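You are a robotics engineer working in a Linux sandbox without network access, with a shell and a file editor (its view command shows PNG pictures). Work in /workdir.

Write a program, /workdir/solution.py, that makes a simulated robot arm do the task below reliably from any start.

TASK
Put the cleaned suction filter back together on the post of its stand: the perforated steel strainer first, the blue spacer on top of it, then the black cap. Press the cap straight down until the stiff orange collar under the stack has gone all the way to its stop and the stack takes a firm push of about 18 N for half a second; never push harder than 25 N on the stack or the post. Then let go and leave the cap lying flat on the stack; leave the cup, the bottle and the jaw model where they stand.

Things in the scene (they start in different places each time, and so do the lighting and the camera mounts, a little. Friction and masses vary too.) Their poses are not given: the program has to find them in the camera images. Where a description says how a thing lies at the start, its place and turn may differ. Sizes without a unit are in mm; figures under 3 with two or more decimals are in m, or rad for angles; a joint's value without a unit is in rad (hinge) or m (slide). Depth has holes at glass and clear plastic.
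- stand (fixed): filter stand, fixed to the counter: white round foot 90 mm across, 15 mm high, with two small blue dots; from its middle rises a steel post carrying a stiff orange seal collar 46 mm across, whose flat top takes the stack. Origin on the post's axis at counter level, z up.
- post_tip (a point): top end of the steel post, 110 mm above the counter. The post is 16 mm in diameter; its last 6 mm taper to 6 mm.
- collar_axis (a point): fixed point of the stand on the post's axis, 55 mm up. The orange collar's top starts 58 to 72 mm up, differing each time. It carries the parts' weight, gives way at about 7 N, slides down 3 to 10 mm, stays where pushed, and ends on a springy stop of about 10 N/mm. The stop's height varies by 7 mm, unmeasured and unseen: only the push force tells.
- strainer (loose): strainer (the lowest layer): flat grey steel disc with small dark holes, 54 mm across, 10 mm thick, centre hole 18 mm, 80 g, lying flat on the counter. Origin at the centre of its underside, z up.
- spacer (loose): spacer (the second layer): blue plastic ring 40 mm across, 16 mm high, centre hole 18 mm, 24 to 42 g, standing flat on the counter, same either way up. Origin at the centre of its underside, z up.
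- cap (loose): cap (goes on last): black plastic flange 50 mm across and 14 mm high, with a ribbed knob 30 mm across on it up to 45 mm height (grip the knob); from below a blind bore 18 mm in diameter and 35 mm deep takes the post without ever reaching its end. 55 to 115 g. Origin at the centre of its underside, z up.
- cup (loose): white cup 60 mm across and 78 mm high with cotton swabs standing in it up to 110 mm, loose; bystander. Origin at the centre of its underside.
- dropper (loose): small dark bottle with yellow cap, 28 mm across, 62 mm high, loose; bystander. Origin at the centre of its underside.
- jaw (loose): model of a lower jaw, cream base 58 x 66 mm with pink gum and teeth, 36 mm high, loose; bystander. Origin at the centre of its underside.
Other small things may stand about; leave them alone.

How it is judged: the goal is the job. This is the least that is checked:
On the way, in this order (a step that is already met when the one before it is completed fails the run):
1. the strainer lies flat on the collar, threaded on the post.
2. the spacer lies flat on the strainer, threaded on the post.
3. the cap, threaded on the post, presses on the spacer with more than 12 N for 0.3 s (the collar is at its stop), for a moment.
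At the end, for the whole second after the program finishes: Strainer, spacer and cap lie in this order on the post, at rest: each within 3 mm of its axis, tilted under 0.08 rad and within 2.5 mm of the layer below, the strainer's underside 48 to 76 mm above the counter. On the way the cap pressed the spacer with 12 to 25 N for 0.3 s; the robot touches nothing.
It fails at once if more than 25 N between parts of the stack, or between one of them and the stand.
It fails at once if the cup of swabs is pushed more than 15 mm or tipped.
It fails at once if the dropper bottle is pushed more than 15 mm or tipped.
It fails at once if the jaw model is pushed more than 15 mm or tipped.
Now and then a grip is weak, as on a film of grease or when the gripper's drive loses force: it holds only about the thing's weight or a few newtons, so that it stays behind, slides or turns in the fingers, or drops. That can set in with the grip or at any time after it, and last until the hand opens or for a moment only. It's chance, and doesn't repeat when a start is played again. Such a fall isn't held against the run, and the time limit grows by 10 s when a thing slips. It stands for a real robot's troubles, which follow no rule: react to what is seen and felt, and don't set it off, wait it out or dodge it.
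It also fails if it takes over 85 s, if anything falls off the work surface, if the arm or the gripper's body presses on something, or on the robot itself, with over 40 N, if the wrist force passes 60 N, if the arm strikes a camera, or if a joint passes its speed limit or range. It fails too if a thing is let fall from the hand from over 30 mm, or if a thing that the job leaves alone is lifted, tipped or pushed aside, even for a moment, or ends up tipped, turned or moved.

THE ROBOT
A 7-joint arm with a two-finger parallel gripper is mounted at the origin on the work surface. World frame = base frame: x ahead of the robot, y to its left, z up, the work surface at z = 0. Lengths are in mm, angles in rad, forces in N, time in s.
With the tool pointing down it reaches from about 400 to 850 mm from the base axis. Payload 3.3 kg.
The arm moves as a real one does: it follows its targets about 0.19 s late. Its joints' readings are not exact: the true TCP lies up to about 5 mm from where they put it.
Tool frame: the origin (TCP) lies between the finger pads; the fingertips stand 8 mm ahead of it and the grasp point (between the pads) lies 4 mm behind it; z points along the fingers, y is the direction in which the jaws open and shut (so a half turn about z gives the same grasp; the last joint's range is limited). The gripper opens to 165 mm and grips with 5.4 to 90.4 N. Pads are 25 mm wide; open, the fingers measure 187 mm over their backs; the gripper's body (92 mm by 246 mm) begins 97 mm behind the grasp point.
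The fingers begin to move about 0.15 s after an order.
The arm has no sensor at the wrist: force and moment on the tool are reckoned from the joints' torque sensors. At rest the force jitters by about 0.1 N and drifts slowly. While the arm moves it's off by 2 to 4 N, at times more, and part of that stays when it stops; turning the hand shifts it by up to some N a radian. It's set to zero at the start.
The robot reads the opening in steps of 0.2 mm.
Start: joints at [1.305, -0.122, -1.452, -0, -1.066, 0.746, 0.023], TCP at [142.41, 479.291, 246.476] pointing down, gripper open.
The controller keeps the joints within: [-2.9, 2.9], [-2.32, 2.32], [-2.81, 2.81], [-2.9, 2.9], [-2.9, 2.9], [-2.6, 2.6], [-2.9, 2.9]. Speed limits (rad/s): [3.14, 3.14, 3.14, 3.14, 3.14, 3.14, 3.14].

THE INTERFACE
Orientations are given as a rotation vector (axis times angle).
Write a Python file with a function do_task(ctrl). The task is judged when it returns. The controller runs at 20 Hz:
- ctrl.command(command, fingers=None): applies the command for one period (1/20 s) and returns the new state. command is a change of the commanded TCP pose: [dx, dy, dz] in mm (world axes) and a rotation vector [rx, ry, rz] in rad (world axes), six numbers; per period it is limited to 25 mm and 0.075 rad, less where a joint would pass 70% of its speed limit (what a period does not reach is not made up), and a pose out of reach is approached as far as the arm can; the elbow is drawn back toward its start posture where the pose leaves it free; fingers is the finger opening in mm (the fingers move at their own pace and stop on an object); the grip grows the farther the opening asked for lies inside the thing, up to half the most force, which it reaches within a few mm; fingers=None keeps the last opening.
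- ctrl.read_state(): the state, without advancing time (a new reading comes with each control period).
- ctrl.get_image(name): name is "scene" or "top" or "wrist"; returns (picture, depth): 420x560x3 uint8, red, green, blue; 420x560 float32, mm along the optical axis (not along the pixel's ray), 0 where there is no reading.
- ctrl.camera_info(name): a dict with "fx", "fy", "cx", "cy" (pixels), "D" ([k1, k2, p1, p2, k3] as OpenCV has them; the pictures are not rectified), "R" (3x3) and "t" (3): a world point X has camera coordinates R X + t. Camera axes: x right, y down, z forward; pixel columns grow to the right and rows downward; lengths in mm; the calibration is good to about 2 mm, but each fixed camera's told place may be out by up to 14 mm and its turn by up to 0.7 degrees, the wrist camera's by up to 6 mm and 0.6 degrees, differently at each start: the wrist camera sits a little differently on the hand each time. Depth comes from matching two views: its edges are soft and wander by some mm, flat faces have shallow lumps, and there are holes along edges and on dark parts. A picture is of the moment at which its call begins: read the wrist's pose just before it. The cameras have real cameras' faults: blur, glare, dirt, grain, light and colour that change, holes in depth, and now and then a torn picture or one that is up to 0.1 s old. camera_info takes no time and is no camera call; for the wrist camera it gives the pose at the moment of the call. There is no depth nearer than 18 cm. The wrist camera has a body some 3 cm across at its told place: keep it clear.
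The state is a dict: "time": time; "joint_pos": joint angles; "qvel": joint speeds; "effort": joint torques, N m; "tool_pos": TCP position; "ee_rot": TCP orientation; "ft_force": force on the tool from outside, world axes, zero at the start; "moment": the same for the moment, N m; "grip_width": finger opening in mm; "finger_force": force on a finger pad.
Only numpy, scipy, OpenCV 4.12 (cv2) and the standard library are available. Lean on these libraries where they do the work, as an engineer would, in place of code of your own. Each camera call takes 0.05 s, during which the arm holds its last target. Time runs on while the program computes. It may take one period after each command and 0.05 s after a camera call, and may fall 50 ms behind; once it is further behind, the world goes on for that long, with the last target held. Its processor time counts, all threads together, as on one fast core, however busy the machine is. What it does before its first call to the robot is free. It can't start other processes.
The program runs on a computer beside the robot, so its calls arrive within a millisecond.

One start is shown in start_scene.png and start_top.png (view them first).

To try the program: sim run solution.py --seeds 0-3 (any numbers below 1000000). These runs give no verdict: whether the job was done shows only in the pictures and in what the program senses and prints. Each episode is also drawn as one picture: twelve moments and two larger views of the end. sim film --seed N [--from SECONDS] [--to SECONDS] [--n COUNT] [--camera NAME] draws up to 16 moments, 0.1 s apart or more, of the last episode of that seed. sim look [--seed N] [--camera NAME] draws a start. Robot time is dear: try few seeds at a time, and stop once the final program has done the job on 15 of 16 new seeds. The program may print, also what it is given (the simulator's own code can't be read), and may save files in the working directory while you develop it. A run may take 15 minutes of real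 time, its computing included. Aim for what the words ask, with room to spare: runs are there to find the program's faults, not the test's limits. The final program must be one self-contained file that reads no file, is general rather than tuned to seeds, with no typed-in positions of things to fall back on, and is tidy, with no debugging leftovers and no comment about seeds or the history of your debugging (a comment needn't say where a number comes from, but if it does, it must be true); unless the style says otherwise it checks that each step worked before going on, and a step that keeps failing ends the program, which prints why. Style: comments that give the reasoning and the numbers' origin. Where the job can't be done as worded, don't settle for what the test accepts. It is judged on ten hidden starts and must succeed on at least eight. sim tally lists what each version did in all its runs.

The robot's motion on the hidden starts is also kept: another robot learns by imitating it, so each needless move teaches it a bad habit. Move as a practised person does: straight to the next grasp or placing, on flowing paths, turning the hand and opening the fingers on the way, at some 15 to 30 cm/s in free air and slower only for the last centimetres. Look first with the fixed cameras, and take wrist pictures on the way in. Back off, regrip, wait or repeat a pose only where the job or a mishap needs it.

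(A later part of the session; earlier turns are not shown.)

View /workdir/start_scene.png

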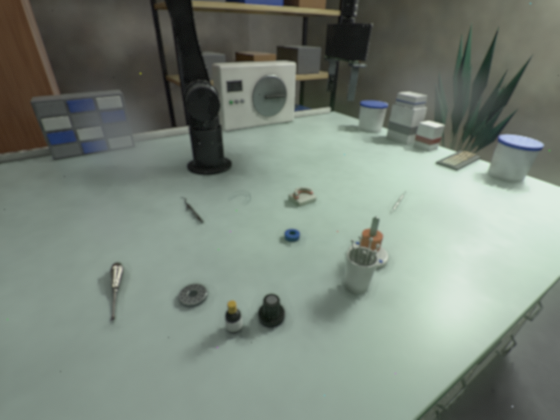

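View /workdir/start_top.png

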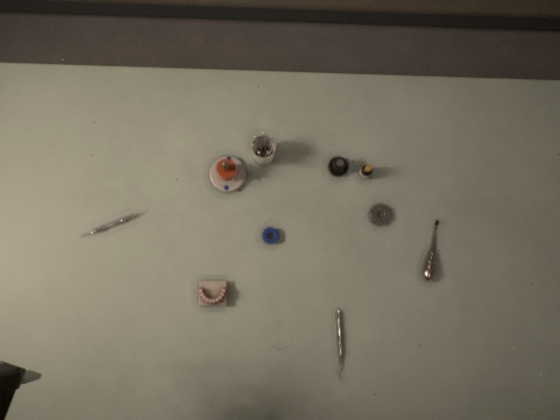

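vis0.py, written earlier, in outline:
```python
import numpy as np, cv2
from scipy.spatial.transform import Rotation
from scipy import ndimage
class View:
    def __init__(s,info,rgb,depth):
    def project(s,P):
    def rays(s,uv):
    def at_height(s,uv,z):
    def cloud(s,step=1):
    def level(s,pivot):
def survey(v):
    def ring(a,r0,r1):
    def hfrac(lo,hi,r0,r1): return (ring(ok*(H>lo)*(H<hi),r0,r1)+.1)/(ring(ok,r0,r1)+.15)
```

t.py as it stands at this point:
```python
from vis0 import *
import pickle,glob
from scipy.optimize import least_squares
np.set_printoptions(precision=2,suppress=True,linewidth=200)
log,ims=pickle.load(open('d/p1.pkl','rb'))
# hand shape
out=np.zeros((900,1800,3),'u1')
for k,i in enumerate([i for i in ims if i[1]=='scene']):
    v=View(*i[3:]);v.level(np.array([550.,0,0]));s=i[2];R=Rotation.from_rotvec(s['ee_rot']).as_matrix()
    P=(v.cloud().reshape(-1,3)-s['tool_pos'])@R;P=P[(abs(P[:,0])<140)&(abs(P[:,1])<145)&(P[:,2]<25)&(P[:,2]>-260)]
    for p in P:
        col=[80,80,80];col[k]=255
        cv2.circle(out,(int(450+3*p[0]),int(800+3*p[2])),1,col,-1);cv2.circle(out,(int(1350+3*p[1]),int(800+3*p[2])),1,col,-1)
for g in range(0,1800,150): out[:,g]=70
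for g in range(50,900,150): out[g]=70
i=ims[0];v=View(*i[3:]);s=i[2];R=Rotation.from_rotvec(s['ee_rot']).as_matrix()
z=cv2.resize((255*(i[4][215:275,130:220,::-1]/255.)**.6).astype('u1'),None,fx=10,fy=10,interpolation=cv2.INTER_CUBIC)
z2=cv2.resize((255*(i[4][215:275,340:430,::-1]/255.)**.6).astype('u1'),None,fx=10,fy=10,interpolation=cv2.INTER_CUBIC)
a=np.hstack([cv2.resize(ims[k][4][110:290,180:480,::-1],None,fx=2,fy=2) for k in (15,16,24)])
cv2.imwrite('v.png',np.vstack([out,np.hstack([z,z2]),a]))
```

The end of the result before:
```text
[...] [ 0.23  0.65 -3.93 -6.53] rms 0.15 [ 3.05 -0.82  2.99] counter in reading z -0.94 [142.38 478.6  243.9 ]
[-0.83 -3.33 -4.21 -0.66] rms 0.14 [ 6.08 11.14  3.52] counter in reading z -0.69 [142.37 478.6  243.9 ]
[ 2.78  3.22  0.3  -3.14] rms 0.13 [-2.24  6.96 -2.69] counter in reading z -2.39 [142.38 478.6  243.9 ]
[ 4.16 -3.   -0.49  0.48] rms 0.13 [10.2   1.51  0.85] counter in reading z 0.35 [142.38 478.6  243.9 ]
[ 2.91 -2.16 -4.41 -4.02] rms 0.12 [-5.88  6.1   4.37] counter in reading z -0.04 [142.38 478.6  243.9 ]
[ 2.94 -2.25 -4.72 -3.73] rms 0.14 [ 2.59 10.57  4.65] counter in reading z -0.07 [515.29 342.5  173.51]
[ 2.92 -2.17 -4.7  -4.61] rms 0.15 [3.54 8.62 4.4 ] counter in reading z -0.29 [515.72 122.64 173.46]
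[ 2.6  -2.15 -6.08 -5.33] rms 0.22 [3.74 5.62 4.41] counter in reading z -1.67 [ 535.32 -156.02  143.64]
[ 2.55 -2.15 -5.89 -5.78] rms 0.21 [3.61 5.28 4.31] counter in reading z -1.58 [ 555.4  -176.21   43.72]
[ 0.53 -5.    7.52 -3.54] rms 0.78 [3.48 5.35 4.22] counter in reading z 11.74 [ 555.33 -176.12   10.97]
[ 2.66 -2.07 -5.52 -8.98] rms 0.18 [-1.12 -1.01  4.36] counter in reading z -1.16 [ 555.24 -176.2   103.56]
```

```bash
cd /workdir; cat > t.py <<'E'
from vis0 import *
import pickle
np.set_printoptions(precision=4,suppress=True,linewidth=200)
log,ims=pickle.load(open('d/p1.pkl','rb'))
for tag in 'a','b','c','down','f':
    A=[];b=[]
    for t,p,s in log:
        if t==tag and p[2]>7:
            R=Rotation.from_rotvec(s['ee_rot']).as_matrix();F=R.T@s['ft_force'];M=R.T@s['moment']
            A.append(np.c_[np.cross(np.eye(3),F).T,np.eye(3)]);b.append(M)
    A=np.vstack(A);b=np.concatenate(b);x=np.linalg.lstsq(A,b,rcond=None)[0];print(tag,x,(A@x-b).reshape(-1,3).std(0))
print(np.array([s['joint_pos'] for t,p,s in log[::40]]))
def crop(k,u,v): return cv2.resize(ims[k][4][v-45:v+45,u-45:u+45,::-1],None,fx=6,fy=6,interpolation=cv2.INTER_CUBIC)
cv2.imwrite('v.png',np.vstack([np.hstack([crop(11,345,203),crop(28,46,208),crop(29,355,200)]),np.hstack([crop(34,150,90),crop(34,232,130),crop(28,380,215)])]))
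E
python3 t.py
```

View /workdir/v.png

```text
a [ 0.0092 -0.0278  0.1451  0.012  -0.014  -0.0142] [0.0692 0.0493 0.0426]
b [ 0.0085 -0.0408  0.1463  0.0885 -0.1101 -0.0496] [0.0578 0.0301 0.0172]
c [ 0.0054 -0.0532  0.1331  0.1485 -0.1721 -0.0029] [0.0473 0.0345 0.0216]
down [ 0.0134 -0.0459  0.1686  0.0166 -0.0066 -0.0065] [0.0076 0.0089 0.0057]
f [ 0.0123 -0.0463  0.1685  0.0117 -0.0045 -0.0041] [0.0145 0.0113 0.0065]
[[ 1.3049 -0.1201 -1.4545  0.     -1.0671  0.7438  0.0232]
 [ 0.6056  0.171  -1.3102 -0.0001 -0.9218  0.7386  0.5777]
 [ 0.256  -0.0476 -1.5249 -0.0002 -1.0043  0.6602  0.2282]
 [-0.2623  0.0278 -1.511  -0.0001 -0.9619  0.6411 -0.2894]
 [-0.2882  0.1437 -1.585   0.0002 -0.8754  0.5368 -0.3138]
 [-0.2872  0.1568 -1.6024  0.     -0.8644  0.518  -0.3142]
 [-0.2862  0.1718 -1.6199 -0.0013 -0.8496  0.501  -0.3126]
 [-0.2873  0.1277 -1.5569 -0.     -0.8933  0.5642 -0.4294]]
```

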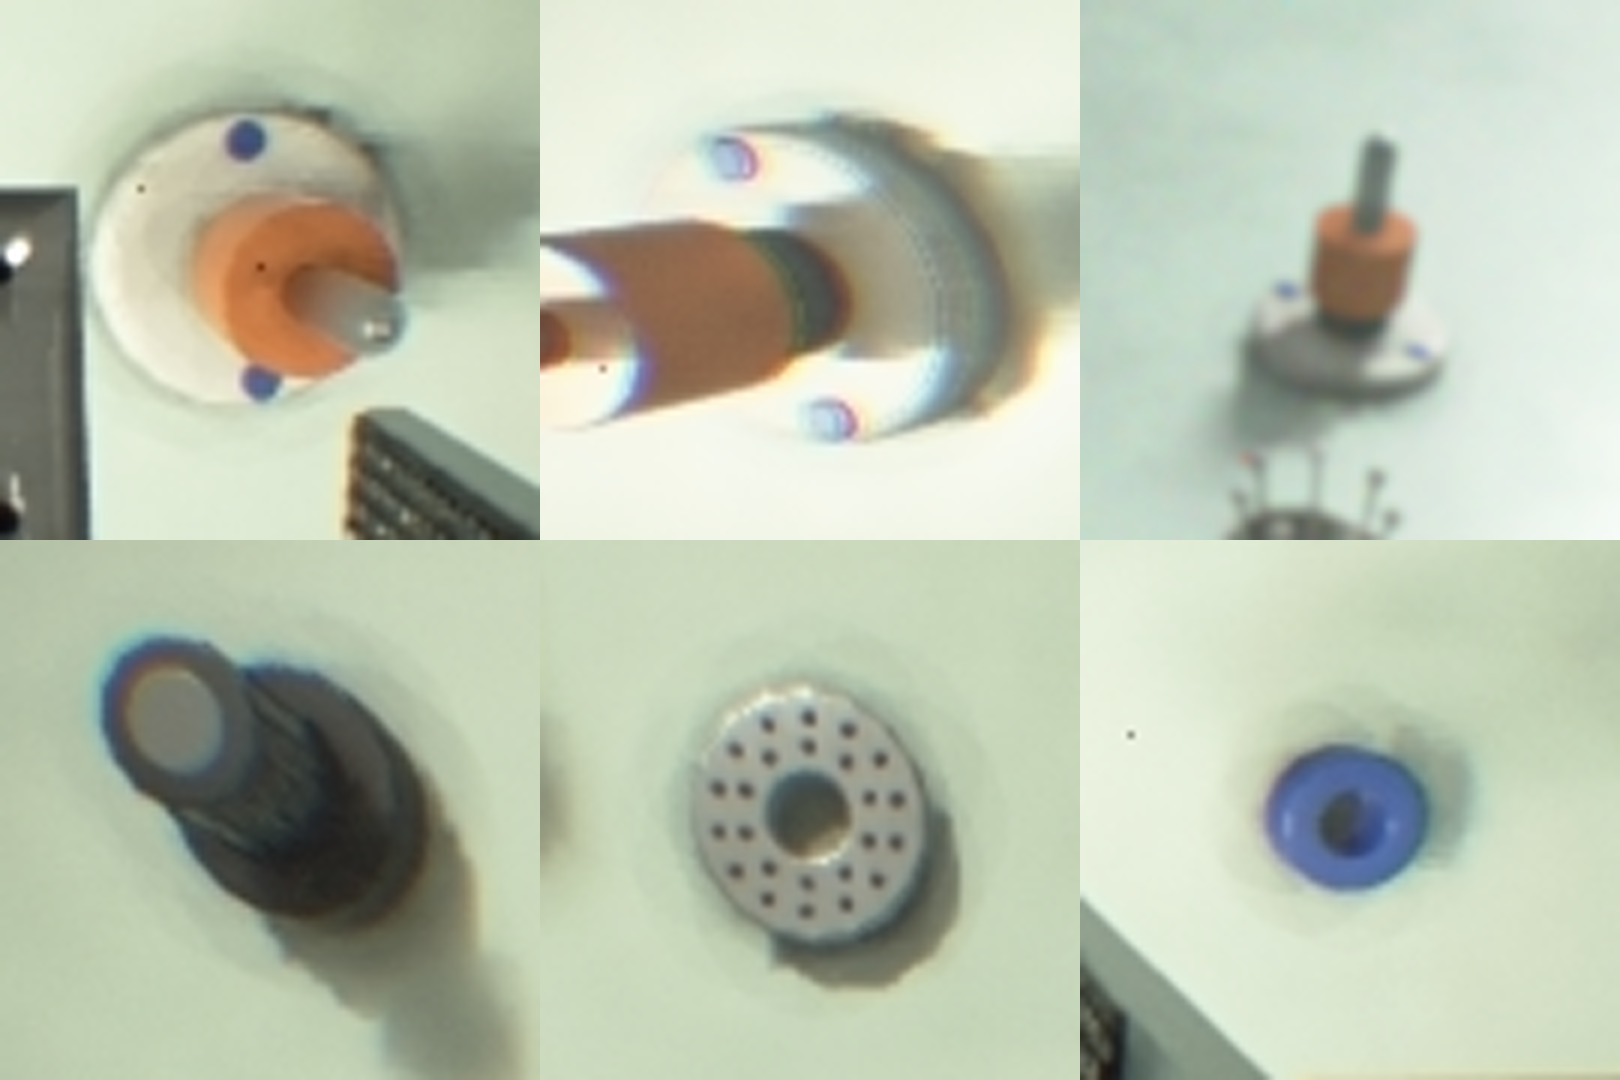

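```bash
cd /workdir; cat > solution.py <<'E'
"""Reassemble the suction filter: strainer, spacer and cap onto the post, then press.

The parts clear the post by 1 mm and its taper catches 6 mm, while the top camera
may be out by 14 mm and the arm by 5 mm. So the work is shared out:
  * the top camera says which thing is where and what is in the way;
  * the wrist camera, calibrated on the fingertips, measures things from the hand.
    A bracket hides what is under the hand, so this is done on the way in;
  * touch does the last millimetre, finds each seat and sets the press.

Units are mm, rad, N and s. A pose is (x, y, z, yaw) with the tool pointing down;
yaw is the bearing of the hand's camera side (tool -x).
"""
from collections import deque
from dataclasses import dataclass

import cv2
import numpy as np
from scipy.optimize import least_squares
from scipy.spatial.transform import Rotation

cv2.setNumThreads(1)  # all threads' processor time counts, so more threads only cost


@dataclass(frozen=True)
class Part:
    name: str
    cylinders: tuple  # (radius, bottom, top) of each upright cylinder it is made of
    ring: tuple       # (radius, height) of the hole or spot in its top face
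    width: float      # across the place where it is gripped
    grip_z: float     # TCP above its underside when gripped
    seat: float       # its underside above the collar in the finished stack

    @property
    def height(self):
        return self.cylinders[-1][2]


# Sizes are from the task. The fingertips stand 8 mm below the TCP, so grip_z leaves
# them 2 mm above the counter (strainer), 3 mm above the layer below (spacer) and
# 2 mm above the flange (cap), which stops them if they slide during the press.
STRAINER = Part("strainer", ((27, 0, 10),), (9, 10), 54, 10, 0)
SPACER = Part("spacer", ((20, 0, 16),), (9, 16), 40, 11, 10)
CAP = Part("cap", ((25, 0, 14), (15, 14, 45)), (9, 45), 30, 24, 26)
PARTS = (STRAINER, SPACER, CAP)
POST_TIP, TAPER, COLLAR_RANGE = 110.0, 6.0, (58.0, 72.0)
PRESS_FORCE = 18.0

# The robot, from its description.
PERIOD, LAG = 0.05, 0.19
START_TARGET = (142.41, 479.291, 246.476)  # the arm's first reading sags 2.6 mm below it
FINGERTIP, FINGER_THICK, PAD_HALF, BODY_ABOVE_TCP = 8.0, 11.0, 12.5, 101.0
# Measured: the body's extent in tool x (the bracket sticks out on the camera side),
# the arm's stiffness against the counter, and the TCP's place as seen from the point
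# about which the moment is given (tool frame, fitted to force and moment readings).
BODY_X, BODY_HALF_Y = (-63.0, 30.0), 123.0
ARM_STIFFNESS = 4.2
MOMENT_ARM = np.array([13.0, -46.0, 168.5])

CRUISE_SPEED, ACCELERATION, TURN_SPEED = 280.0, 900.0, 0.95
CRUISE_HEIGHT = 135.0  # of the lowest point carried: 25 mm over the post and the swabs
FINGER_GAP = 11.0      # between each open pad and the part


class Failure(Exception):
    """The job cannot go on."""


class Mishap(Exception):
    """This attempt at a part went wrong; another may work."""


def unit(vectors):
    return vectors / (np.linalg.norm(vectors, axis=-1, keepdims=True) + 1e-9)


# ---------------------------------------------------------------- pictures

class View:
    """One picture with its camera: R turns world into camera axes, eye is its place."""

    def __init__(self, info, rgb, depth):
        self.focal = np.array([info["fx"], info["fy"]])
        self.centre = np.array([info["cx"], info["cy"]])
        self.k1 = info["D"][0]  # the other coefficients of these cameras are zero
        self.R = np.array(info["R"], float)
        self.eye = -self.R.T @ np.array(info["t"], float)
        self.rgb, self.depth = rgb, depth
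        # In the logarithm an edge's strength does not depend on the light.
        self.log = cv2.log(cv2.GaussianBlur(rgb.astype(np.float32), (0, 0), 0.6) + 30)

    def project(self, points):
        cam = (points - self.eye) @ self.R.T
        flat = cam[..., :2] / cam[..., 2:]
        return flat * (1 + self.k1 * (flat ** 2).sum(-1, keepdims=True)) * self.focal + self.centre

    def points(self, pixels):
        """World points seen at these pixels, NaN where there is no depth."""
        pixels = np.rint(pixels)
        depth = sample(self.depth, pixels, cv2.INTER_NEAREST)
        flat = (pixels - self.centre) / self.focal
        flat = flat / (1 + self.k1 * (flat ** 2).sum(-1, keepdims=True))
        rays = flat @ self.R[:2] + self.R[2]
        return self.eye + rays * np.where(depth > 0, depth, np.nan)[..., None]

    def level(self, pivot):
        """Turn the camera about pivot and shift it so that the counter is z = 0.

        Returns the height at which the counter appeared before, or None if too
        little of it is seen.
        """
        rows, columns = np.mgrid[4:self.depth.shape[0]:8, 4:self.depth.shape[1]:8]
        seen = self.points(np.stack([columns, rows], -1)).reshape(-1, 3)
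        seen = seen[(np.abs(seen[:, 2]) < 40) & (np.hypot(*(seen[:, :2] - pivot[:2]).T) < 400)]
        if len(seen) < 200:
            return None
        design = np.c_[seen[:, :2] - pivot[:2], np.ones(len(seen))]
        error = np.abs(seen[:, 2] - np.median(seen[:, 2]))
        for _ in range(4):
            keep = error <= 4 * np.median(error)
            plane = np.linalg.lstsq(design[keep], seen[keep, 2], rcond=None)[0]
            error = np.abs(design @ plane - seen[:, 2])
        turn = Rotation.from_rotvec([-plane[1], plane[0], 0]).as_matrix()
        self.R = self.R @ turn.T
        self.eye = pivot + turn @ (self.eye - pivot) - [0, 0, plane[2]]
        return plane[2]

    def normals(self, points, tangents):
        """Directions in the picture across the model edges through these points."""
        along = self.project(points + 0.1 * tangents) - self.project(points)
        return unit(along[:, ::-1] * [1, -1])

    def contrast(self, pixels, normals):
        step = sample(self.log, pixels + 0.6 * normals) - sample(self.log, pixels - 0.6 * normals)
        return np.sqrt(np.einsum("...c,...c", step, step) / 3)

    def snap(self, pixels, normals, reach):
        """The nearest edges' places to a fraction of a pixel, and their strengths."""
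        offsets = np.linspace(-reach, reach, 15)
        profile = self.contrast(pixels + offsets[:, None, None] * normals, normals)
        peak = np.maximum(profile - 0.6 * profile.max(0), 1e-9)
        return pixels + normals * (offsets @ peak / peak.sum(0))[:, None], profile.max(0)


def sample(image, pixels, how=cv2.INTER_LINEAR):
    """The image's values at (column, row) places; zero outside it."""
    grid = pixels.astype(np.float32).reshape(-1, pixels.shape[-2], 2)
    return cv2.remap(image, grid, None, how).reshape(pixels.shape[:-1] + image.shape[2:])


def circle(radius, z, count):
    angle = np.linspace(0, 2 * np.pi, count, endpoint=False)
    return np.c_[radius * np.cos(angle), radius * np.sin(angle), np.full(count, float(z))]


def outline(cylinders, ring, eye):
    """Points and tangents on the edges of stacked cylinders that eye can see.

    Both eye and the points are relative to the centre of the underside.
    """
    rims = [circle(r, z, int(r) + 14) for r, z in [(c[0], c[2]) for c in cylinders] + [ring]]
    radius, bottom, _ = cylinders[0]
    rims = np.vstack(rims + [circle(radius, bottom, int(radius) + 14)])
    points, tangents = [rims], [unit(np.cross([0, 0, 1.0], rims))]
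    across = unit(np.cross([0, 0, 1.0], eye))
    for radius, bottom, top in cylinders:
        # Seen from straight above, the flanks shrink to nothing.
        count = int((top - bottom) * np.hypot(*eye[:2]) / eye[2] / 4)
        heights = np.linspace(bottom, top, count + 2)[1:-1, None] * [0, 0, 1]
        points += [heights + radius * across, heights - radius * across]
        tangents.append(np.tile([0, 0, 1.0], (2 * count, 1)))
    points, tangents = np.vstack(points), np.vstack(tangents)

    slope = (eye - points)[:, :2] / (eye - points)[:, 2:]  # of each line of sight
    nearest = points[:, 2] - (points[:, :2] * slope).sum(1) / ((slope ** 2).sum(1) + 1e-9)
    seen = np.ones(len(points), bool)
    for radius, bottom, top in cylinders:
        rise = np.clip(nearest, np.maximum(bottom, points[:, 2]), top) - points[:, 2]
        seen &= (rise <= 0) | (np.hypot(*(points[:, :2] + slope * rise[:, None]).T) > radius - 0.3)
    return points[seen], tangents[seen]


def fit_outline(view, clear, cylinders, ring, guess, reach):
    """The (x, y) within reach of guess at which the shape's edges match the picture.

    clear marks the pixels that the hand leaves free. None if the thing is mostly
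    hidden or the match is poor.
    """
    origin = np.r_[guess, 0.0]
    model, tangents = outline(cylinders, ring, view.eye - origin)
    pixels = view.project(origin + model)
    if sample(clear, pixels, cv2.INTER_NEAREST).mean() < 0.8:
        return None
    normals = view.normals(origin + model, tangents)
    per_mm = np.stack([view.project(origin + model + axis) - pixels for axis in np.eye(3)[:2]])

    steps = np.arange(-reach, reach + 1, 2.0)  # an edge is about 2 pixels, or 3 mm, wide
    shifts = np.stack(np.meshgrid(steps, steps), -1).reshape(-1, 2)
    trials = pixels + np.tensordot(shifts, per_mm, 1)
    strength = view.contrast(trials, normals) * sample(clear, trials, cv2.INTER_NEAREST)
    # The score saturates so that a few strong edges cannot outvote the whole outline.
    shift = shifts[(strength / (strength + 0.1)).mean(1).argmax()]

    design = (per_mm * normals).sum(2).T
    for window in (2.0, 1.5, 1.5):
        placed = pixels + np.tensordot(shift, per_mm, 1)
        edges, strength = view.snap(placed, normals, window)
        strength = strength * sample(clear, placed, cv2.INTER_NEAREST)
        wanted = ((edges - pixels) * normals).sum(1)
        for _ in range(3):
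            miss = design @ shift - wanted
            weight = np.sqrt(strength / (strength + 0.1) / (1 + (miss / 0.5) ** 2))
            shift = np.linalg.lstsq(design * weight[:, None], wanted * weight, rcond=None)[0]
    matched = np.mean((np.abs(miss) < 0.7) & (strength > 0.04))
    return guess + shift if matched > 0.5 else None


# ---------------------------------------------------------------- top camera

class Survey:
    """The counter as the top camera sees it: things' places and obstacles."""

    CELL = 2.5  # about one pixel of the top camera

    def __init__(self, view):
        if view.level(np.array([550.0, 0, 0])) is None:
            raise Mishap("the top camera does not see the counter")
        self.view = view
        self.grid = np.stack(np.mgrid[200:880:self.CELL, -520:520:self.CELL], -1)
        radius = np.linalg.norm(self.grid, axis=-1)
        self.reachable = (radius > 330) & (radius < 860)
        # Colours are taken relative to the counter around them, which cancels the light.
        small = cv2.resize(view.rgb, None, fx=0.25, fy=0.25, interpolation=cv2.INTER_AREA)
        counter = cv2.resize(cv2.medianBlur(small, 21), view.depth.shape[::-1])
        smooth = cv2.GaussianBlur(view.rgb.astype(np.float32), (0, 0), 0.7)
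        self.tint = np.log((smooth + 4) / (counter + np.float32(4)))
        self.offsets = np.stack(np.mgrid[-13:14, -13:14], -1) * self.CELL
        self.distance = np.linalg.norm(self.offsets, axis=-1)

    def layer(self, z):
        """Tint and seen points on the grid, true to place for surfaces at height z."""
        pixels = self.view.project(np.dstack([self.grid, np.full(self.grid.shape[:2], z)]))
        return sample(self.tint, pixels), self.view.points(pixels)

    def ring_mean(self, values, inner, outer):
        kernel = ((self.distance >= inner) & (self.distance <= outer)).astype(np.float32)
        return cv2.filter2D(np.clip(values, 0, 1).astype(np.float32), -1, kernel / kernel.sum())

    def share_at(self, heights, low, high, inner, outer):
        """The share of a ring's depth readings between two heights; holes are neutral."""
        return ((self.ring_mean((heights > low) & (heights < high), inner, outer) + 0.1)
                / (self.ring_mean(np.isfinite(heights), inner, outer) + 0.15))

    def roundness(self, shade, radius):
        """How well the brightness slopes outward (+1) or inward (-1) all round a circle."""
        slopes = [cv2.Sobel(shade, -1, *order) / 8 for order in ((0, 1), (1, 0))]
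        size = np.hypot(*slopes) + 0.02
        rim = np.abs(self.distance - radius) < self.CELL
        kernel = unit(self.offsets) * rim[..., None] / rim.sum()
        return sum(cv2.filter2D(slopes[i] / size, -1, kernel[..., i]) for i in range(2))

    def find(self, name):
        """Where the named thing stands, or None."""
        tint, points = self.layer({"stand": 65, "cap": 25}.get(name, 13))
        heights, shade, blue = points[..., 2], tint.mean(2), tint[..., 2] - tint[..., 0]
        if name == "stand":     # an orange ring, high up
            score = (self.ring_mean((tint[..., 0] - tint[..., 1]) / 0.4, 10, 20)
                     * self.share_at(heights, 45, 125, 0, 18))
        elif name == "spacer":  # a blue ring
            score = self.ring_mean(blue / 0.8, 10, 18)
        elif name == "cap":     # a black disc with a raised middle
            score = (self.ring_mean(-shade * (blue < 0.5), 12, 22) * self.roundness(shade, 25)
                     * self.share_at(heights, 30, 55, 0, 11))
        else:                   # a low disc, neither black nor blue
            score = (self.ring_mean((shade > -1.1) & (blue < 0.4), 10, 22)
                     * np.abs(self.roundness(shade, 27)) * self.share_at(heights, 4, 16, 12, 23)
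                     * self.share_at(heights, -9, 16, 0, 12))
        best = np.unravel_index((score * self.reachable).argmax(), score.shape)
        # In sample pictures the right thing scored 0.5 or more, anything else 0.25 or less.
        return self.grid[best] if score[best] > 0.3 else None

    def obstacles(self):
        """Points on everything that stands clear of the depth noise."""
        points = self.layer(0)[1]
        raised = cv2.medianBlur((points[..., 2] > 5).astype(np.uint8), 3) > 0
        points = points[::2, ::2][raised[::2, ::2]]
        points = points[np.isfinite(points[:, 2]) & (points[:, 2] < 130)]  # higher is the arm
        # Swabs and post are too thin for depth: whatever is tall counts as that tall.
        points[points[:, 2] > 68, 2] = POST_TIP
        return points


# ---------------------------------------------------------------- wrist camera

def tool_frame(state):
    return Rotation.from_rotvec(state["ee_rot"]).as_matrix(), np.array(state["tool_pos"], float)


class WristCamera:
    """The wrist camera, with its true mount found from the open fingers' outline."""

    # The outline of one finger as (from, to, points) in the tool frame, y counted from
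    # the pad's face. Fitted to wrist pictures of twelve mounts and to a touch of the counter.
    FINGER_EDGES = (((-8, -0.6, 6.8), (8, -0.6, 6.8), 12),
                    ((11.7, -0.6, 4), (11.7, -0.6, -22), 14),
                    ((-11.7, 8.5, 3), (-11.7, 10.4, -50), 20),
                    ((-11.7, 2, 6.8), (-11.7, 7, 6.8), 4))

    def __init__(self, view, state):
        axes, tcp = tool_frame(state)
        counter = view.level(tcp)  # the counter fixes the two tilts, the fingers the rest
        if counter is None:
            raise Mishap("the wrist camera does not see the counter")
        view.R, view.eye = view.R @ axes, (view.eye + [0, 0, counter] - tcp) @ axes

        points, tangents = [], []
        for side in (-1, 1):
            for start, end, count in self.FINGER_EDGES:
                edge = (np.linspace(start, end, count) + [0, state["grip_width"] / 2, 0]) * [1, side, 1]
                points.append(edge)
                tangents.append(np.tile(unit(edge[1] - edge[0]), (count, 1)))
        points = np.vstack(points)
        normals = view.normals(points, np.vstack(tangents))

        def pixels(mount):
            return view.project(Rotation.from_rotvec([0, 0, mount[3]]).apply(points) + mount[:3])

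        shifts = np.stack(np.mgrid[-8:9, -8:9, -8:9:2], -1).reshape(-1, 3)
        strength = view.contrast(view.project(points + shifts[:, None]), normals)
        mount = np.r_[shifts[(strength / (strength + 0.2)).mean(1).argmax()], 0.0]
        for _ in range(2):
            edges = view.snap(pixels(mount), normals, 2.0)[0]
            fit = least_squares(lambda m: ((pixels(m) - edges) * normals).sum(1), mount,
                                loss="soft_l1", f_scale=0.3)
            mount = fit.x
        if np.median(np.abs(fit.fun)) > 0.3:  # a good fit leaves about 0.1 pixel
            raise Mishap("the wrist camera does not see the fingers clearly")
        turn = Rotation.from_rotvec([0, 0, mount[3]]).as_matrix()
        self.R, self.eye = view.R @ turn, (view.eye - mount[:3]) @ turn

    def place(self, view, state):
        """Give a wrist view its true pose; returns a mask of what the hand leaves free."""
        view.R, view.eye = self.R, self.eye
        half = state["grip_width"] / 2
        # Boxes (x, y and z ranges) round body, bracket, fingers and their carriages.
        boxes = [((-27, 27), (-123, 123), (-160, -112)), ((-61, -25), (-15, 15), (-125, -112))]
        for side in (-1, 1):
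            boxes += [((-13, 13), (side * (half - 1), side * (half + 11)), (-105, 8)),
                      ((-21, 21), (side * half, side * (half + 36)), (-110, -98))]
        hand = np.zeros(view.depth.shape, np.uint8)
        for box in boxes:
            corners = view.project(np.stack(np.meshgrid(*box), -1).reshape(-1, 3))
            cv2.fillConvexPoly(hand, cv2.convexHull(np.rint(corners).astype(np.int32)), 1)
        axes, tcp = tool_frame(state)
        view.R, view.eye = self.R @ axes.T, tcp + axes @ self.eye
        return 1 - cv2.dilate(hand, np.ones((5, 5), np.uint8))


class Place:
    """Where one thing stands, as (x, y, counter height) in the arm's own readings."""

    def __init__(self, surveyed):
        self.surveyed = surveyed
        self.sightings, self.seen_from = [], []

    def estimate(self, yaw):
        sightings, poses = np.array(self.sightings), np.array(self.seen_from)
        # The arm's error changes with its pose, so near views with a like turn count most.
        away = np.hypot(*(poses[:, :2] - sightings[:, :2]).T) + 150 * np.abs(poses[:, 3] - yaw)
        weights = 1 / away ** 2
        # A stale or torn picture is millimetres off: keep the largest group that agrees.
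        agree = np.linalg.norm(sightings[:, None] - sightings, axis=2) < 2.0
        group = agree[(agree @ weights ** 0.25).argmax()]
        return np.average(sightings[group], axis=0, weights=weights[group])


class Scene:
    """What the cameras have shown so far."""

    def __init__(self, ctrl, arm):
        self.ctrl, self.arm = ctrl, arm
        self.places = {}
        self.top_error = None  # wrist camera's places less the top camera's
        self.collar_readings = []
        self.stacked = []
        self.felt_collar = None
        self.wrist = persist(lambda: WristCamera(*self.picture("wrist")))
        persist(lambda: self.survey(["stand"] + [part.name for part in PARTS]))

    def picture(self, camera):
        state, info = self.ctrl.read_state(), self.ctrl.camera_info(camera)
        return View(info, *self.ctrl.get_image(camera)), state

    def survey(self, names):
        survey = Survey(self.picture("top")[0])
        for name in names:
            found = survey.find(name)
            if found is None:
                raise Mishap(f"the {name} is not to be seen standing on the counter")
            self.places[name] = Place(found)
        self.raised = survey.obstacles()

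    def where(self, name, yaw):
        place = self.places[name]
        if place.sightings:
            return place.estimate(yaw)
        return np.r_[place.surveyed, 0.0] + (0 if self.top_error is None else self.top_error)

    def obstacles(self, *ignored):
        keep = np.ones(len(self.raised), bool)
        for part in list(ignored) + self.stacked:
            apart = np.hypot(*(self.raised[:, :2] - self.places[part.name].surveyed).T)
            keep &= apart > part.cylinders[0][0] + 8  # depth edges wander by some mm
        return self.raised[keep] + (0 if self.top_error is None else self.top_error)

    def collar(self):
        """Height of the collar's top: as felt, else as seen, else mid-range."""
        if self.felt_collar is not None:
            return self.felt_collar
        return float(np.clip(np.median(self.collar_readings or COLLAR_RANGE), *COLLAR_RANGE))

    def stand_shape(self):
        collar = self.collar()
        cylinders = [(45, 0, 15), (23, collar - 30, collar)]
        for part in self.stacked:
            cylinders += [(r, collar + part.seat + low, collar + part.seat + high)
                          for r, low, high in part.cylinders]
        return cylinders + [(8, cylinders[-1][2], POST_TIP - TAPER)], (3, POST_TIP)

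    def nearby(self):
        """Shapes of the things to measure from here: past the bracket, yet not too oblique."""
        shapes = {part.name: (part.cylinders, part.ring) for part in PARTS
                  if part not in self.stacked and part is not self.arm.held}
        shapes["stand"] = self.stand_shape()
        pose = self.arm.pose
        return {name: shape for name, shape in shapes.items()
                if 55 < np.hypot(*(self.where(name, pose[3])[:2] - pose[:2])) < 270}

    def glance(self, shapes):
        """Take a wrist picture and measure these things in it."""
        view, state = self.picture("wrist")
        pose = pose_of(state)
        clear = self.wrist.place(view, state)
        counter = view.level(pose[:3])
        if counter is None:
            return
        for name, shape in shapes.items():
            place = self.places[name]
            # The top camera's 14 mm and 0.7 degrees need a wide search until they are known.
            known = sum(len(p.sightings) for p in self.places.values()) >= 3
            guess = place.surveyed + (self.top_error[:2] if known else 0)
            found = fit_outline(view, clear, *shape, guess, 10 if known else 22)
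            if found is None:
                continue
            place.sightings.append(np.r_[found, counter])
            place.seen_from.append(pose)
            if name == "stand" and not self.stacked:
                top = view.points(view.project(np.r_[found, 0] + circle(15.5, self.collar(), 36)))[:, 2]
                top = top[np.abs(top - np.mean(COLLAR_RANGE)) < 10]
                if len(top) > 12:
                    self.collar_readings.append(np.median(top))
        errors = [sighting - np.r_[p.surveyed, 0] for p in self.places.values() for sighting in p.sightings]
        if errors:
            self.top_error = np.median(errors, axis=0)


def persist(look, tries=4):
    """Look again after a bad picture."""
    for left in reversed(range(tries)):
        try:
            return look()
        except Mishap as mishap:
            if not left:
                raise Failure(str(mishap)) from None


# ---------------------------------------------------------------- moving

def pose_of(state):
    axes, tcp = tool_frame(state)
    return np.r_[tcp, np.arctan2(-axes[1, 0], -axes[0, 0])]


class Arm:
    """Keeps count of the commanded pose and watches the grip."""

    def __init__(self, ctrl):
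        self.ctrl = ctrl
        self.state = ctrl.read_state()
        self.pose = pose_of(self.state)
        self.target = np.r_[START_TARGET, self.pose[3]]
        self.forces = deque([np.zeros(3)], maxlen=12)
        self.held = None

    def step(self, target, fingers=None):
        # What the controller clips is lost, so stay inside its 25 mm and 0.075 rad.
        change = target - self.target
        change /= max(1.0, np.linalg.norm(change[:3]) / 24, abs(change[3]) / 0.073)
        self.state = self.ctrl.command([*change[:3], 0.0, 0.0, change[3]], fingers)
        self.target = self.target + change
        self.pose = pose_of(self.state)
        self.forces.append(np.array(self.state["ft_force"], float))
        if self.held and self.state["grip_width"] < self.held.width - 4:
            part, self.held = self.held, None
            raise Mishap(f"the {part.name} slipped out of the fingers")


def box_distance(points, pose, x_range, y_range):
    """Level distance of points from a pair of boxes at plus and minus y_range on the hand."""
    offset = points[:, :2] - pose[..., None, :2]
    cos, sin = np.cos(pose[..., 3:]), np.sin(pose[..., 3:])
    x = -(offset[..., 0] * cos + offset[..., 1] * sin)
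    y = np.abs(offset[..., 1] * cos - offset[..., 0] * sin)
    return np.hypot(x - np.clip(x, *x_range), y - np.clip(y, *y_range))


def clearance(points, poses, opening, held=None):
    """Least room between the obstacle points and the hand with its load, for each pose."""
    boxes = [((-PAD_HALF, PAD_HALF), (0, opening / 2 + FINGER_THICK), -FINGERTIP),
             (BODY_X, (0, 16), BODY_ABOVE_TCP),
             ((-BODY_X[1], BODY_X[1]), (0, BODY_HALF_Y), BODY_ABOVE_TCP)]
    if held:
        radius = held.cylinders[0][0]
        boxes.append(((-radius, radius), (0, radius), -held.grip_z))
    room = [np.hypot(box_distance(points, poses, x_range, y_range),
                     np.maximum(poses[:, 2:3] + bottom - points[:, 2], 0)).min(1, initial=1e3)
            for x_range, y_range, bottom in boxes]
    return np.min(room, axis=0)


def arch(start, goal, top, lift, drop, bend_up, bend_down):
    """Poses along a path: straight up by lift, over at height top, straight down by drop.

    The bends are the level lengths of the two rounded corners.
    """
    span = max(np.hypot(*(goal - start)[:2]), 1e-6)
    t = np.linspace(0, 1, 24)[:, None]

    def corner(before, at, after):
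        return (1 - t) ** 2 * np.array(before) + 2 * t * (1 - t) * np.array(at) + t ** 2 * np.array(after)

    knots = np.vstack([(0, start[2]),
                       corner((0, min(start[2] + lift, top)), (0, top), (bend_up, top)),
                       corner((span - bend_down, top), (span, top), (span, min(goal[2] + drop, top))),
                       (span, goal[2])])
    length = np.r_[0, np.cumsum(np.hypot(*np.diff(knots, axis=0).T) + 1e-9)]
    even = np.linspace(0, length[-1], int(length[-1] / 1.5) + 3)
    along, height = (np.interp(even, length, column) for column in knots.T)
    path = start + (goal - start) * (along / span)[:, None]
    path[:, 2] = height
    return path


def schedule(path, end_speed):
    """The time at each pose of the path, as fast as speed, turn rate and acceleration allow."""
    steps = np.diff(path, axis=0)
    lengths = np.maximum(np.linalg.norm(steps[:, :3], axis=1),
                         np.abs(steps[:, 3]) * CRUISE_SPEED / TURN_SPEED) + 1e-9
    bend = np.linalg.norm(np.diff(unit(steps[:, :3]), axis=0), axis=1) / lengths[1:]
    bend = np.convolve(bend, np.ones(3) / 3)[1:-1]
    speed = np.r_[0, np.minimum(CRUISE_SPEED, np.sqrt(1.5 * ACCELERATION / (bend + 1e-9))), end_speed]
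    for i, length in enumerate(lengths):
        speed[i + 1] = min(speed[i + 1], np.sqrt(speed[i] ** 2 + 2 * ACCELERATION * length))
    for i, length in reversed(list(enumerate(lengths))):  # brake gently, to arrive true
        speed[i] = min(speed[i], np.sqrt(speed[i + 1] ** 2 + 1.2 * ACCELERATION * length))
    return np.r_[0, np.cumsum(2 * lengths / (speed[1:] + speed[:-1]))]


# ---------------------------------------------------------------- the job

class Job:
    def __init__(self, ctrl):
        self.ctrl = ctrl
        self.arm = Arm(ctrl)
        self.scene = Scene(ctrl, self.arm)

    def above(self, name, height, yaw):
        return np.r_[self.scene.where(name, yaw) + [0, 0, height], yaw]

    def plan(self, goal, lift, drop, obstacles, opening):
        """The roundest arch from here to goal that keeps clear of the obstacles."""
        arm = self.arm
        start = arm.target
        span = np.hypot(*(goal - start)[:2])
        top = max(CRUISE_HEIGHT + (arm.held.grip_z if arm.held else FINGERTIP), start[2] + lift, goal[2])
        # The corners share the span as they share the climbing and sinking.
        share = np.clip((top - start[2]) / (2 * top - start[2] - goal[2] + 1e-6), 0.25, 0.75)
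        needed = min(20.0, clearance(obstacles, np.array([start, goal]), opening, arm.held).min() - 1)
        scales = (1.0, 0.6, 0.3, 0.1)
        for up, down in sorted(((a, b) for a in scales for b in scales), key=sum, reverse=True):
            path = arch(start, goal, top, lift, drop, up * share * span, down * (1 - share) * span)
            if clearance(obstacles, path[::8], opening, arm.held).min() >= needed:
                break
        return path

    def follow(self, path, goal_now=None, end_speed=0.0, fingers=None):
        """Run along the path; with goal_now, take wrist pictures and steer to the newest goal."""
        arm = self.arm
        times = schedule(path, end_speed)
        span = np.hypot(*(path[-1] - path[0])[:2])
        correction = np.zeros(4)
        clock, count, looked = 0.0, 0, False
        while clock < times[-1]:
            count += 1
            shapes = self.scene.nearby() if goal_now and count % 3 == 0 else {}
            # A picture holds the target for a period: spread that over the steps around it.
            tick = PERIOD * (1 + 0.5 * bool(shapes) + 0.5 * looked)
            clock += tick
            pose = np.array([np.interp(clock, times, column) for column in path.T])
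            away = np.hypot(*(pose - path[0])[:2]) >= min(20, span / 2)
            if goal_now and away:
                rate = max(tick / 0.25, tick / max(times[-1] - clock, tick))
                correction += rate * (goal_now() - path[-1] - correction)
            arm.step(pose + correction, fingers if away else None)
            looked = bool(shapes)
            if looked:
                self.scene.glance(shapes)

    def choose_yaw(self, part, obstacles, opening):
        """The least turn of the hand that leaves room both at the part and at the stand."""
        now = self.arm.target
        grasp = self.above(part.name, part.grip_z, now[3])
        seat = self.above("stand", COLLAR_RANGE[0] + part.seat + part.grip_z, now[3])
        others = obstacles[np.hypot(*(obstacles[:, :2] - seat[:2]).T) > 50]
        yaws = now[3] + np.arange(-40, 41) * 0.1
        yaws = yaws[np.abs(yaws) < 1.9]  # well inside the last joint's range
        cost = np.abs(yaws - now[3])
        for pose, points in ((grasp, obstacles), (seat, others)):
            # Planned 6 mm low, so that flat things and the swabs' tops count too.
            poses = np.c_[np.tile(pose[:3] - [0, 0, 6], (len(yaws), 1)), yaws]
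            near = points[np.hypot(*(points[:, :2] - pose[:2]).T) < 160]
            cost += (np.maximum(22 - clearance(near, poses, opening), 0) / 7) ** 2
        if len(self.scene.places[part.name].sightings) < 3:
            # The body hides what lies behind the hand, so the camera must not trail.
            heading = np.arctan2(*(grasp - now)[1::-1])
            cost += 6 * np.maximum(-np.cos(yaws - heading), 0)
        return yaws[cost.argmin()]

    def pick(self, part):
        arm = self.arm
        opening = part.width + 2 * FINGER_GAP
        obstacles = self.scene.obstacles(part)
        yaw = self.choose_yaw(part, obstacles, opening)

        def grasp():
            return self.above(part.name, part.grip_z, yaw)

        stand = self.scene.where("stand", yaw)
        lift = 0.0
        if np.hypot(*(arm.target - np.r_[stand, 0])[:2]) < 40:  # the fingers are astride the post
            lift = max(stand[2] + POST_TIP + FINGERTIP - arm.target[2], 0)
            obstacles = obstacles[np.hypot(*(obstacles[:, :2] - stand[:2]).T) > 50]
        self.follow(self.plan(grasp(), lift, part.height + 20, obstacles, opening), grasp, fingers=opening)

        # The fingers start 0.15 s late, by when the arm has caught up.
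        for _ in range(24):
            before = arm.state["grip_width"]
            arm.step(arm.target, part.width - 10)
            width = arm.state["grip_width"]
            if width < opening - 5 and abs(width - before) < 0.3 and arm.state["finger_force"] > 20:
                break
        if abs(width - part.width) > 3:
            raise Mishap(f"the fingers closed to {width:.0f} mm, not on the {part.name}")
        arm.held = part

    def carry(self, part):
        arm = self.arm
        yaw = arm.target[3]

        def over_post():
            return self.above("stand", POST_TIP + 6 + part.grip_z, yaw)

        obstacles = self.scene.obstacles(part)
        self.follow(self.plan(over_post(), 15, 4, obstacles, part.width), over_post, end_speed=20)

    def thread(self, part):
        arm, scene = self.arm, self.scene
        floor = scene.where("stand", arm.target[3])[2] + part.grip_z
        seat = scene.collar() + part.seat
        free = deque(list(arm.forces)[-6:], maxlen=20)
        heights = deque(maxlen=4)
        for _ in range(200):
            zero = np.median(free, axis=0)
            force = arm.forces[-1] - zero
            height = arm.pose[2] - floor
            heights.append(height)
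            target = arm.target.copy()
            if height > POST_TIP - TAPER - 1:
                speed = 20
            else:
                speed = np.clip(8 * (target[2] - floor - seat - 2), 12, 70)
            target[2] -= speed * PERIOD
            if force[2] > 3:
                target[2] = max(target[2], arm.pose[2] - 4.5 / ARM_STIFFNESS)
                if len(heights) == 4 and heights[0] - height < 0.3 and height < seat + 4:
                    scene.felt_collar = height - part.seat
                    return zero
            elif force[2] < 2.5:
                free.append(arm.forces[-1])
            side = np.hypot(*force[:2])
            target[:2] += unit(force[:2]) * min(max(side - 3, 0) * 0.06, 0.4)
            arm.step(target)
        raise Mishap("stuck")

    def press(self, zero):
        arm = self.arm
        held = 0
        for _ in range(200):
            push = arm.forces[-1][2] - zero[2]
            held = held + 1 if abs(push - PRESS_FORCE) < 1.5 else 0
            if held * PERIOD > 0.55:
                return
            arm.step(arm.target - [0, 0, PERIOD * np.clip(0.8 * (PRESS_FORCE - push), -10, 10), 0])
        raise Mishap("press")

    def release(self, part):
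        arm = self.arm
        arm.held = None
        target = arm.target.copy()
        target[2] = arm.pose[2]
        for _ in range(20):
            arm.step(target, part.width + 2 * FINGER_GAP)
            if arm.state["grip_width"] > part.width + 3:
                return

    def run(self):
        for part in PARTS:
            self.pick(part)
            self.carry(part)
            zero = self.thread(part)
            if part is CAP:
                self.press(zero)
            self.release(part)
            self.scene.stacked.append(part)
        self.follow(np.linspace(self.arm.target, self.arm.target + [0, 0, 60, 0], 40))


def do_task(ctrl):
    try:
        Job(ctrl).run()
    except (Failure, Mishap) as failure:
        print(f"Stopped: {failure}.")
E
cat > wrap.py <<'E'

# ---- development logging
import pickle as _pk, time as _tm, traceback as _tb
class _Rec:
    def __init__(s,c): s.c=c; s.log=[]; s.ims=[]; s.tag=''; s.job=None
    def command(s,cmd,fingers=None):
        fingers=_inject(s,fingers)
        st=s.c.command(cmd,fingers); s.log.append((s.tag,None if s.job is None else s.job.arm.target+np.r_[cmd[:3],cmd[5]],st,fingers)); return st
    def read_state(s): return s.c.read_state()
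    def camera_info(s,n): return s.c.camera_info(n)
    def get_image(s,n):
        st=s.c.read_state(); i=s.c.camera_info(n); r=s.c.get_image(n); s.ims.append((s.tag,n,st,i)+tuple(r)); return r
def _inject(s,f): return f
def _setup(s): pass
_do=do_task
def do_task(ctrl):
    r=_Rec(ctrl); np.set_printoptions(precision=1,suppress=True,linewidth=200); saved={}; line=[]
    def hook(n):
        f=saved[n]=getattr(Job,n)
        def g(self,*a,**k):
            r.job=self; old=r.tag; r.tag=n+(':'+a[0].name if a and isinstance(a[0],Part) else ''); i=len(r.log); t0=self.arm.target.copy()
            try: return f(self,*a,**k)
            finally:
                L=r.log[i:]
                if n in('thread','press') and L:
                    F=np.array([l[2]['ft_force'] for l in L]); 
                    if n=='thread': r.z=np.median(F[:25],0)
                    F=F-r.z; w=self.scene.where('stand',t0[3])
                    line.append('%s %.1fs d%s z%.1f Fz%.0f Fxy%.0f'%(r.tag[:10],len(L)*.05,self.arm.pose[:2]-t0[:2],(self.scene.felt_collar or 0) if n=='thread' else self.arm.pose[2]-w[2]-50,F[:,2].max(),np.hypot(*F[:,:2].T).max()))
                r.tag=old
        setattr(Job,n,g)
    for n in('pick','carry','thread','press','release','run','recover','put_back','stand_up'):
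        if hasattr(Job,n): hook(n)
    _setup(r)
    try: _do(r)
    except Exception: print(_tb.format_exc()[-900:])
    finally:
        for n,f in saved.items(): setattr(Job,n,f)
        key='%04d'%(abs(r.ims[1][3]['t'][0]*1000)%10000)
        print('log',key,'seen collar %.1f'%np.median(r.job.scene.collar_readings or [0]) if r.job else '', {n:len(p.sightings) for n,p in r.job.scene.places.items()} if r.job else ''); print(' | '.join(line))
        pl={n:(p.surveyed,p.sightings,p.seen_from) for n,p in r.job.scene.places.items()} if r.job else {}
        _pk.dump((r.log,r.ims,pl),open('/workdir/d/r_%s.pkl'%key,'wb'))
E
cat > show.py <<'E'
import pickle,sys,numpy as np
from scipy.spatial.transform import Rotation as Ro
np.set_printoptions(precision=1,suppress=True,linewidth=200,floatmode='fixed')
log,ims,pl=pickle.load(open('d/r_%s.pkl'%sys.argv[1],'rb'))
if len(sys.argv)==2:
    for n,(s,a,b) in pl.items():
        print(n,s,np.median(a,0))
        for x,y in zip(a,b): print('   ',x-np.median(a,0),y[:3]-x,'%.2f'%y[3])
else:
    for t,p,s,f in log[::int(sys.argv[4]) if len(sys.argv)>4 else 1]:
        if float(sys.argv[2])<=s['time']<=float(sys.argv[3]):
            R=Ro.from_rotvec(s['ee_rot']).as_matrix()
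            print(t,'%.2f'%s['time'],s['tool_pos'],s['tool_pos']-p[:3],'F',s['ft_force'],'M',np.rint(s['moment']*1000-np.cross(R@[13,-46,168.5],s['ft_force'])).astype(int),'%.1f %.1f'%(s['grip_width'],s['finger_force']))
E
cat solution.py wrap.py > dev.py; sim run dev.py --seeds 0
```

```text
seed 0: ran (16.91 s, 0.16 s of it while the program computed)
  peaks (forces smoothed over 0.04 s; joint_speed as a share of its limit): {'wrist_N': 12.89, 'joint_speed': 0.27}
  printed:
    Stopped: stuck.
    log 9153 seen collar 65.4 {'stand': 5, 'strainer': 3, 'spacer': 0, 'cap': 3}
    thread:str 10.0s d[ 0.3 -0.2] z0.0 Fz0 Fxy3
seed 0 drawn, picture: /workdir/pics/film_14_0.png
1 run
```

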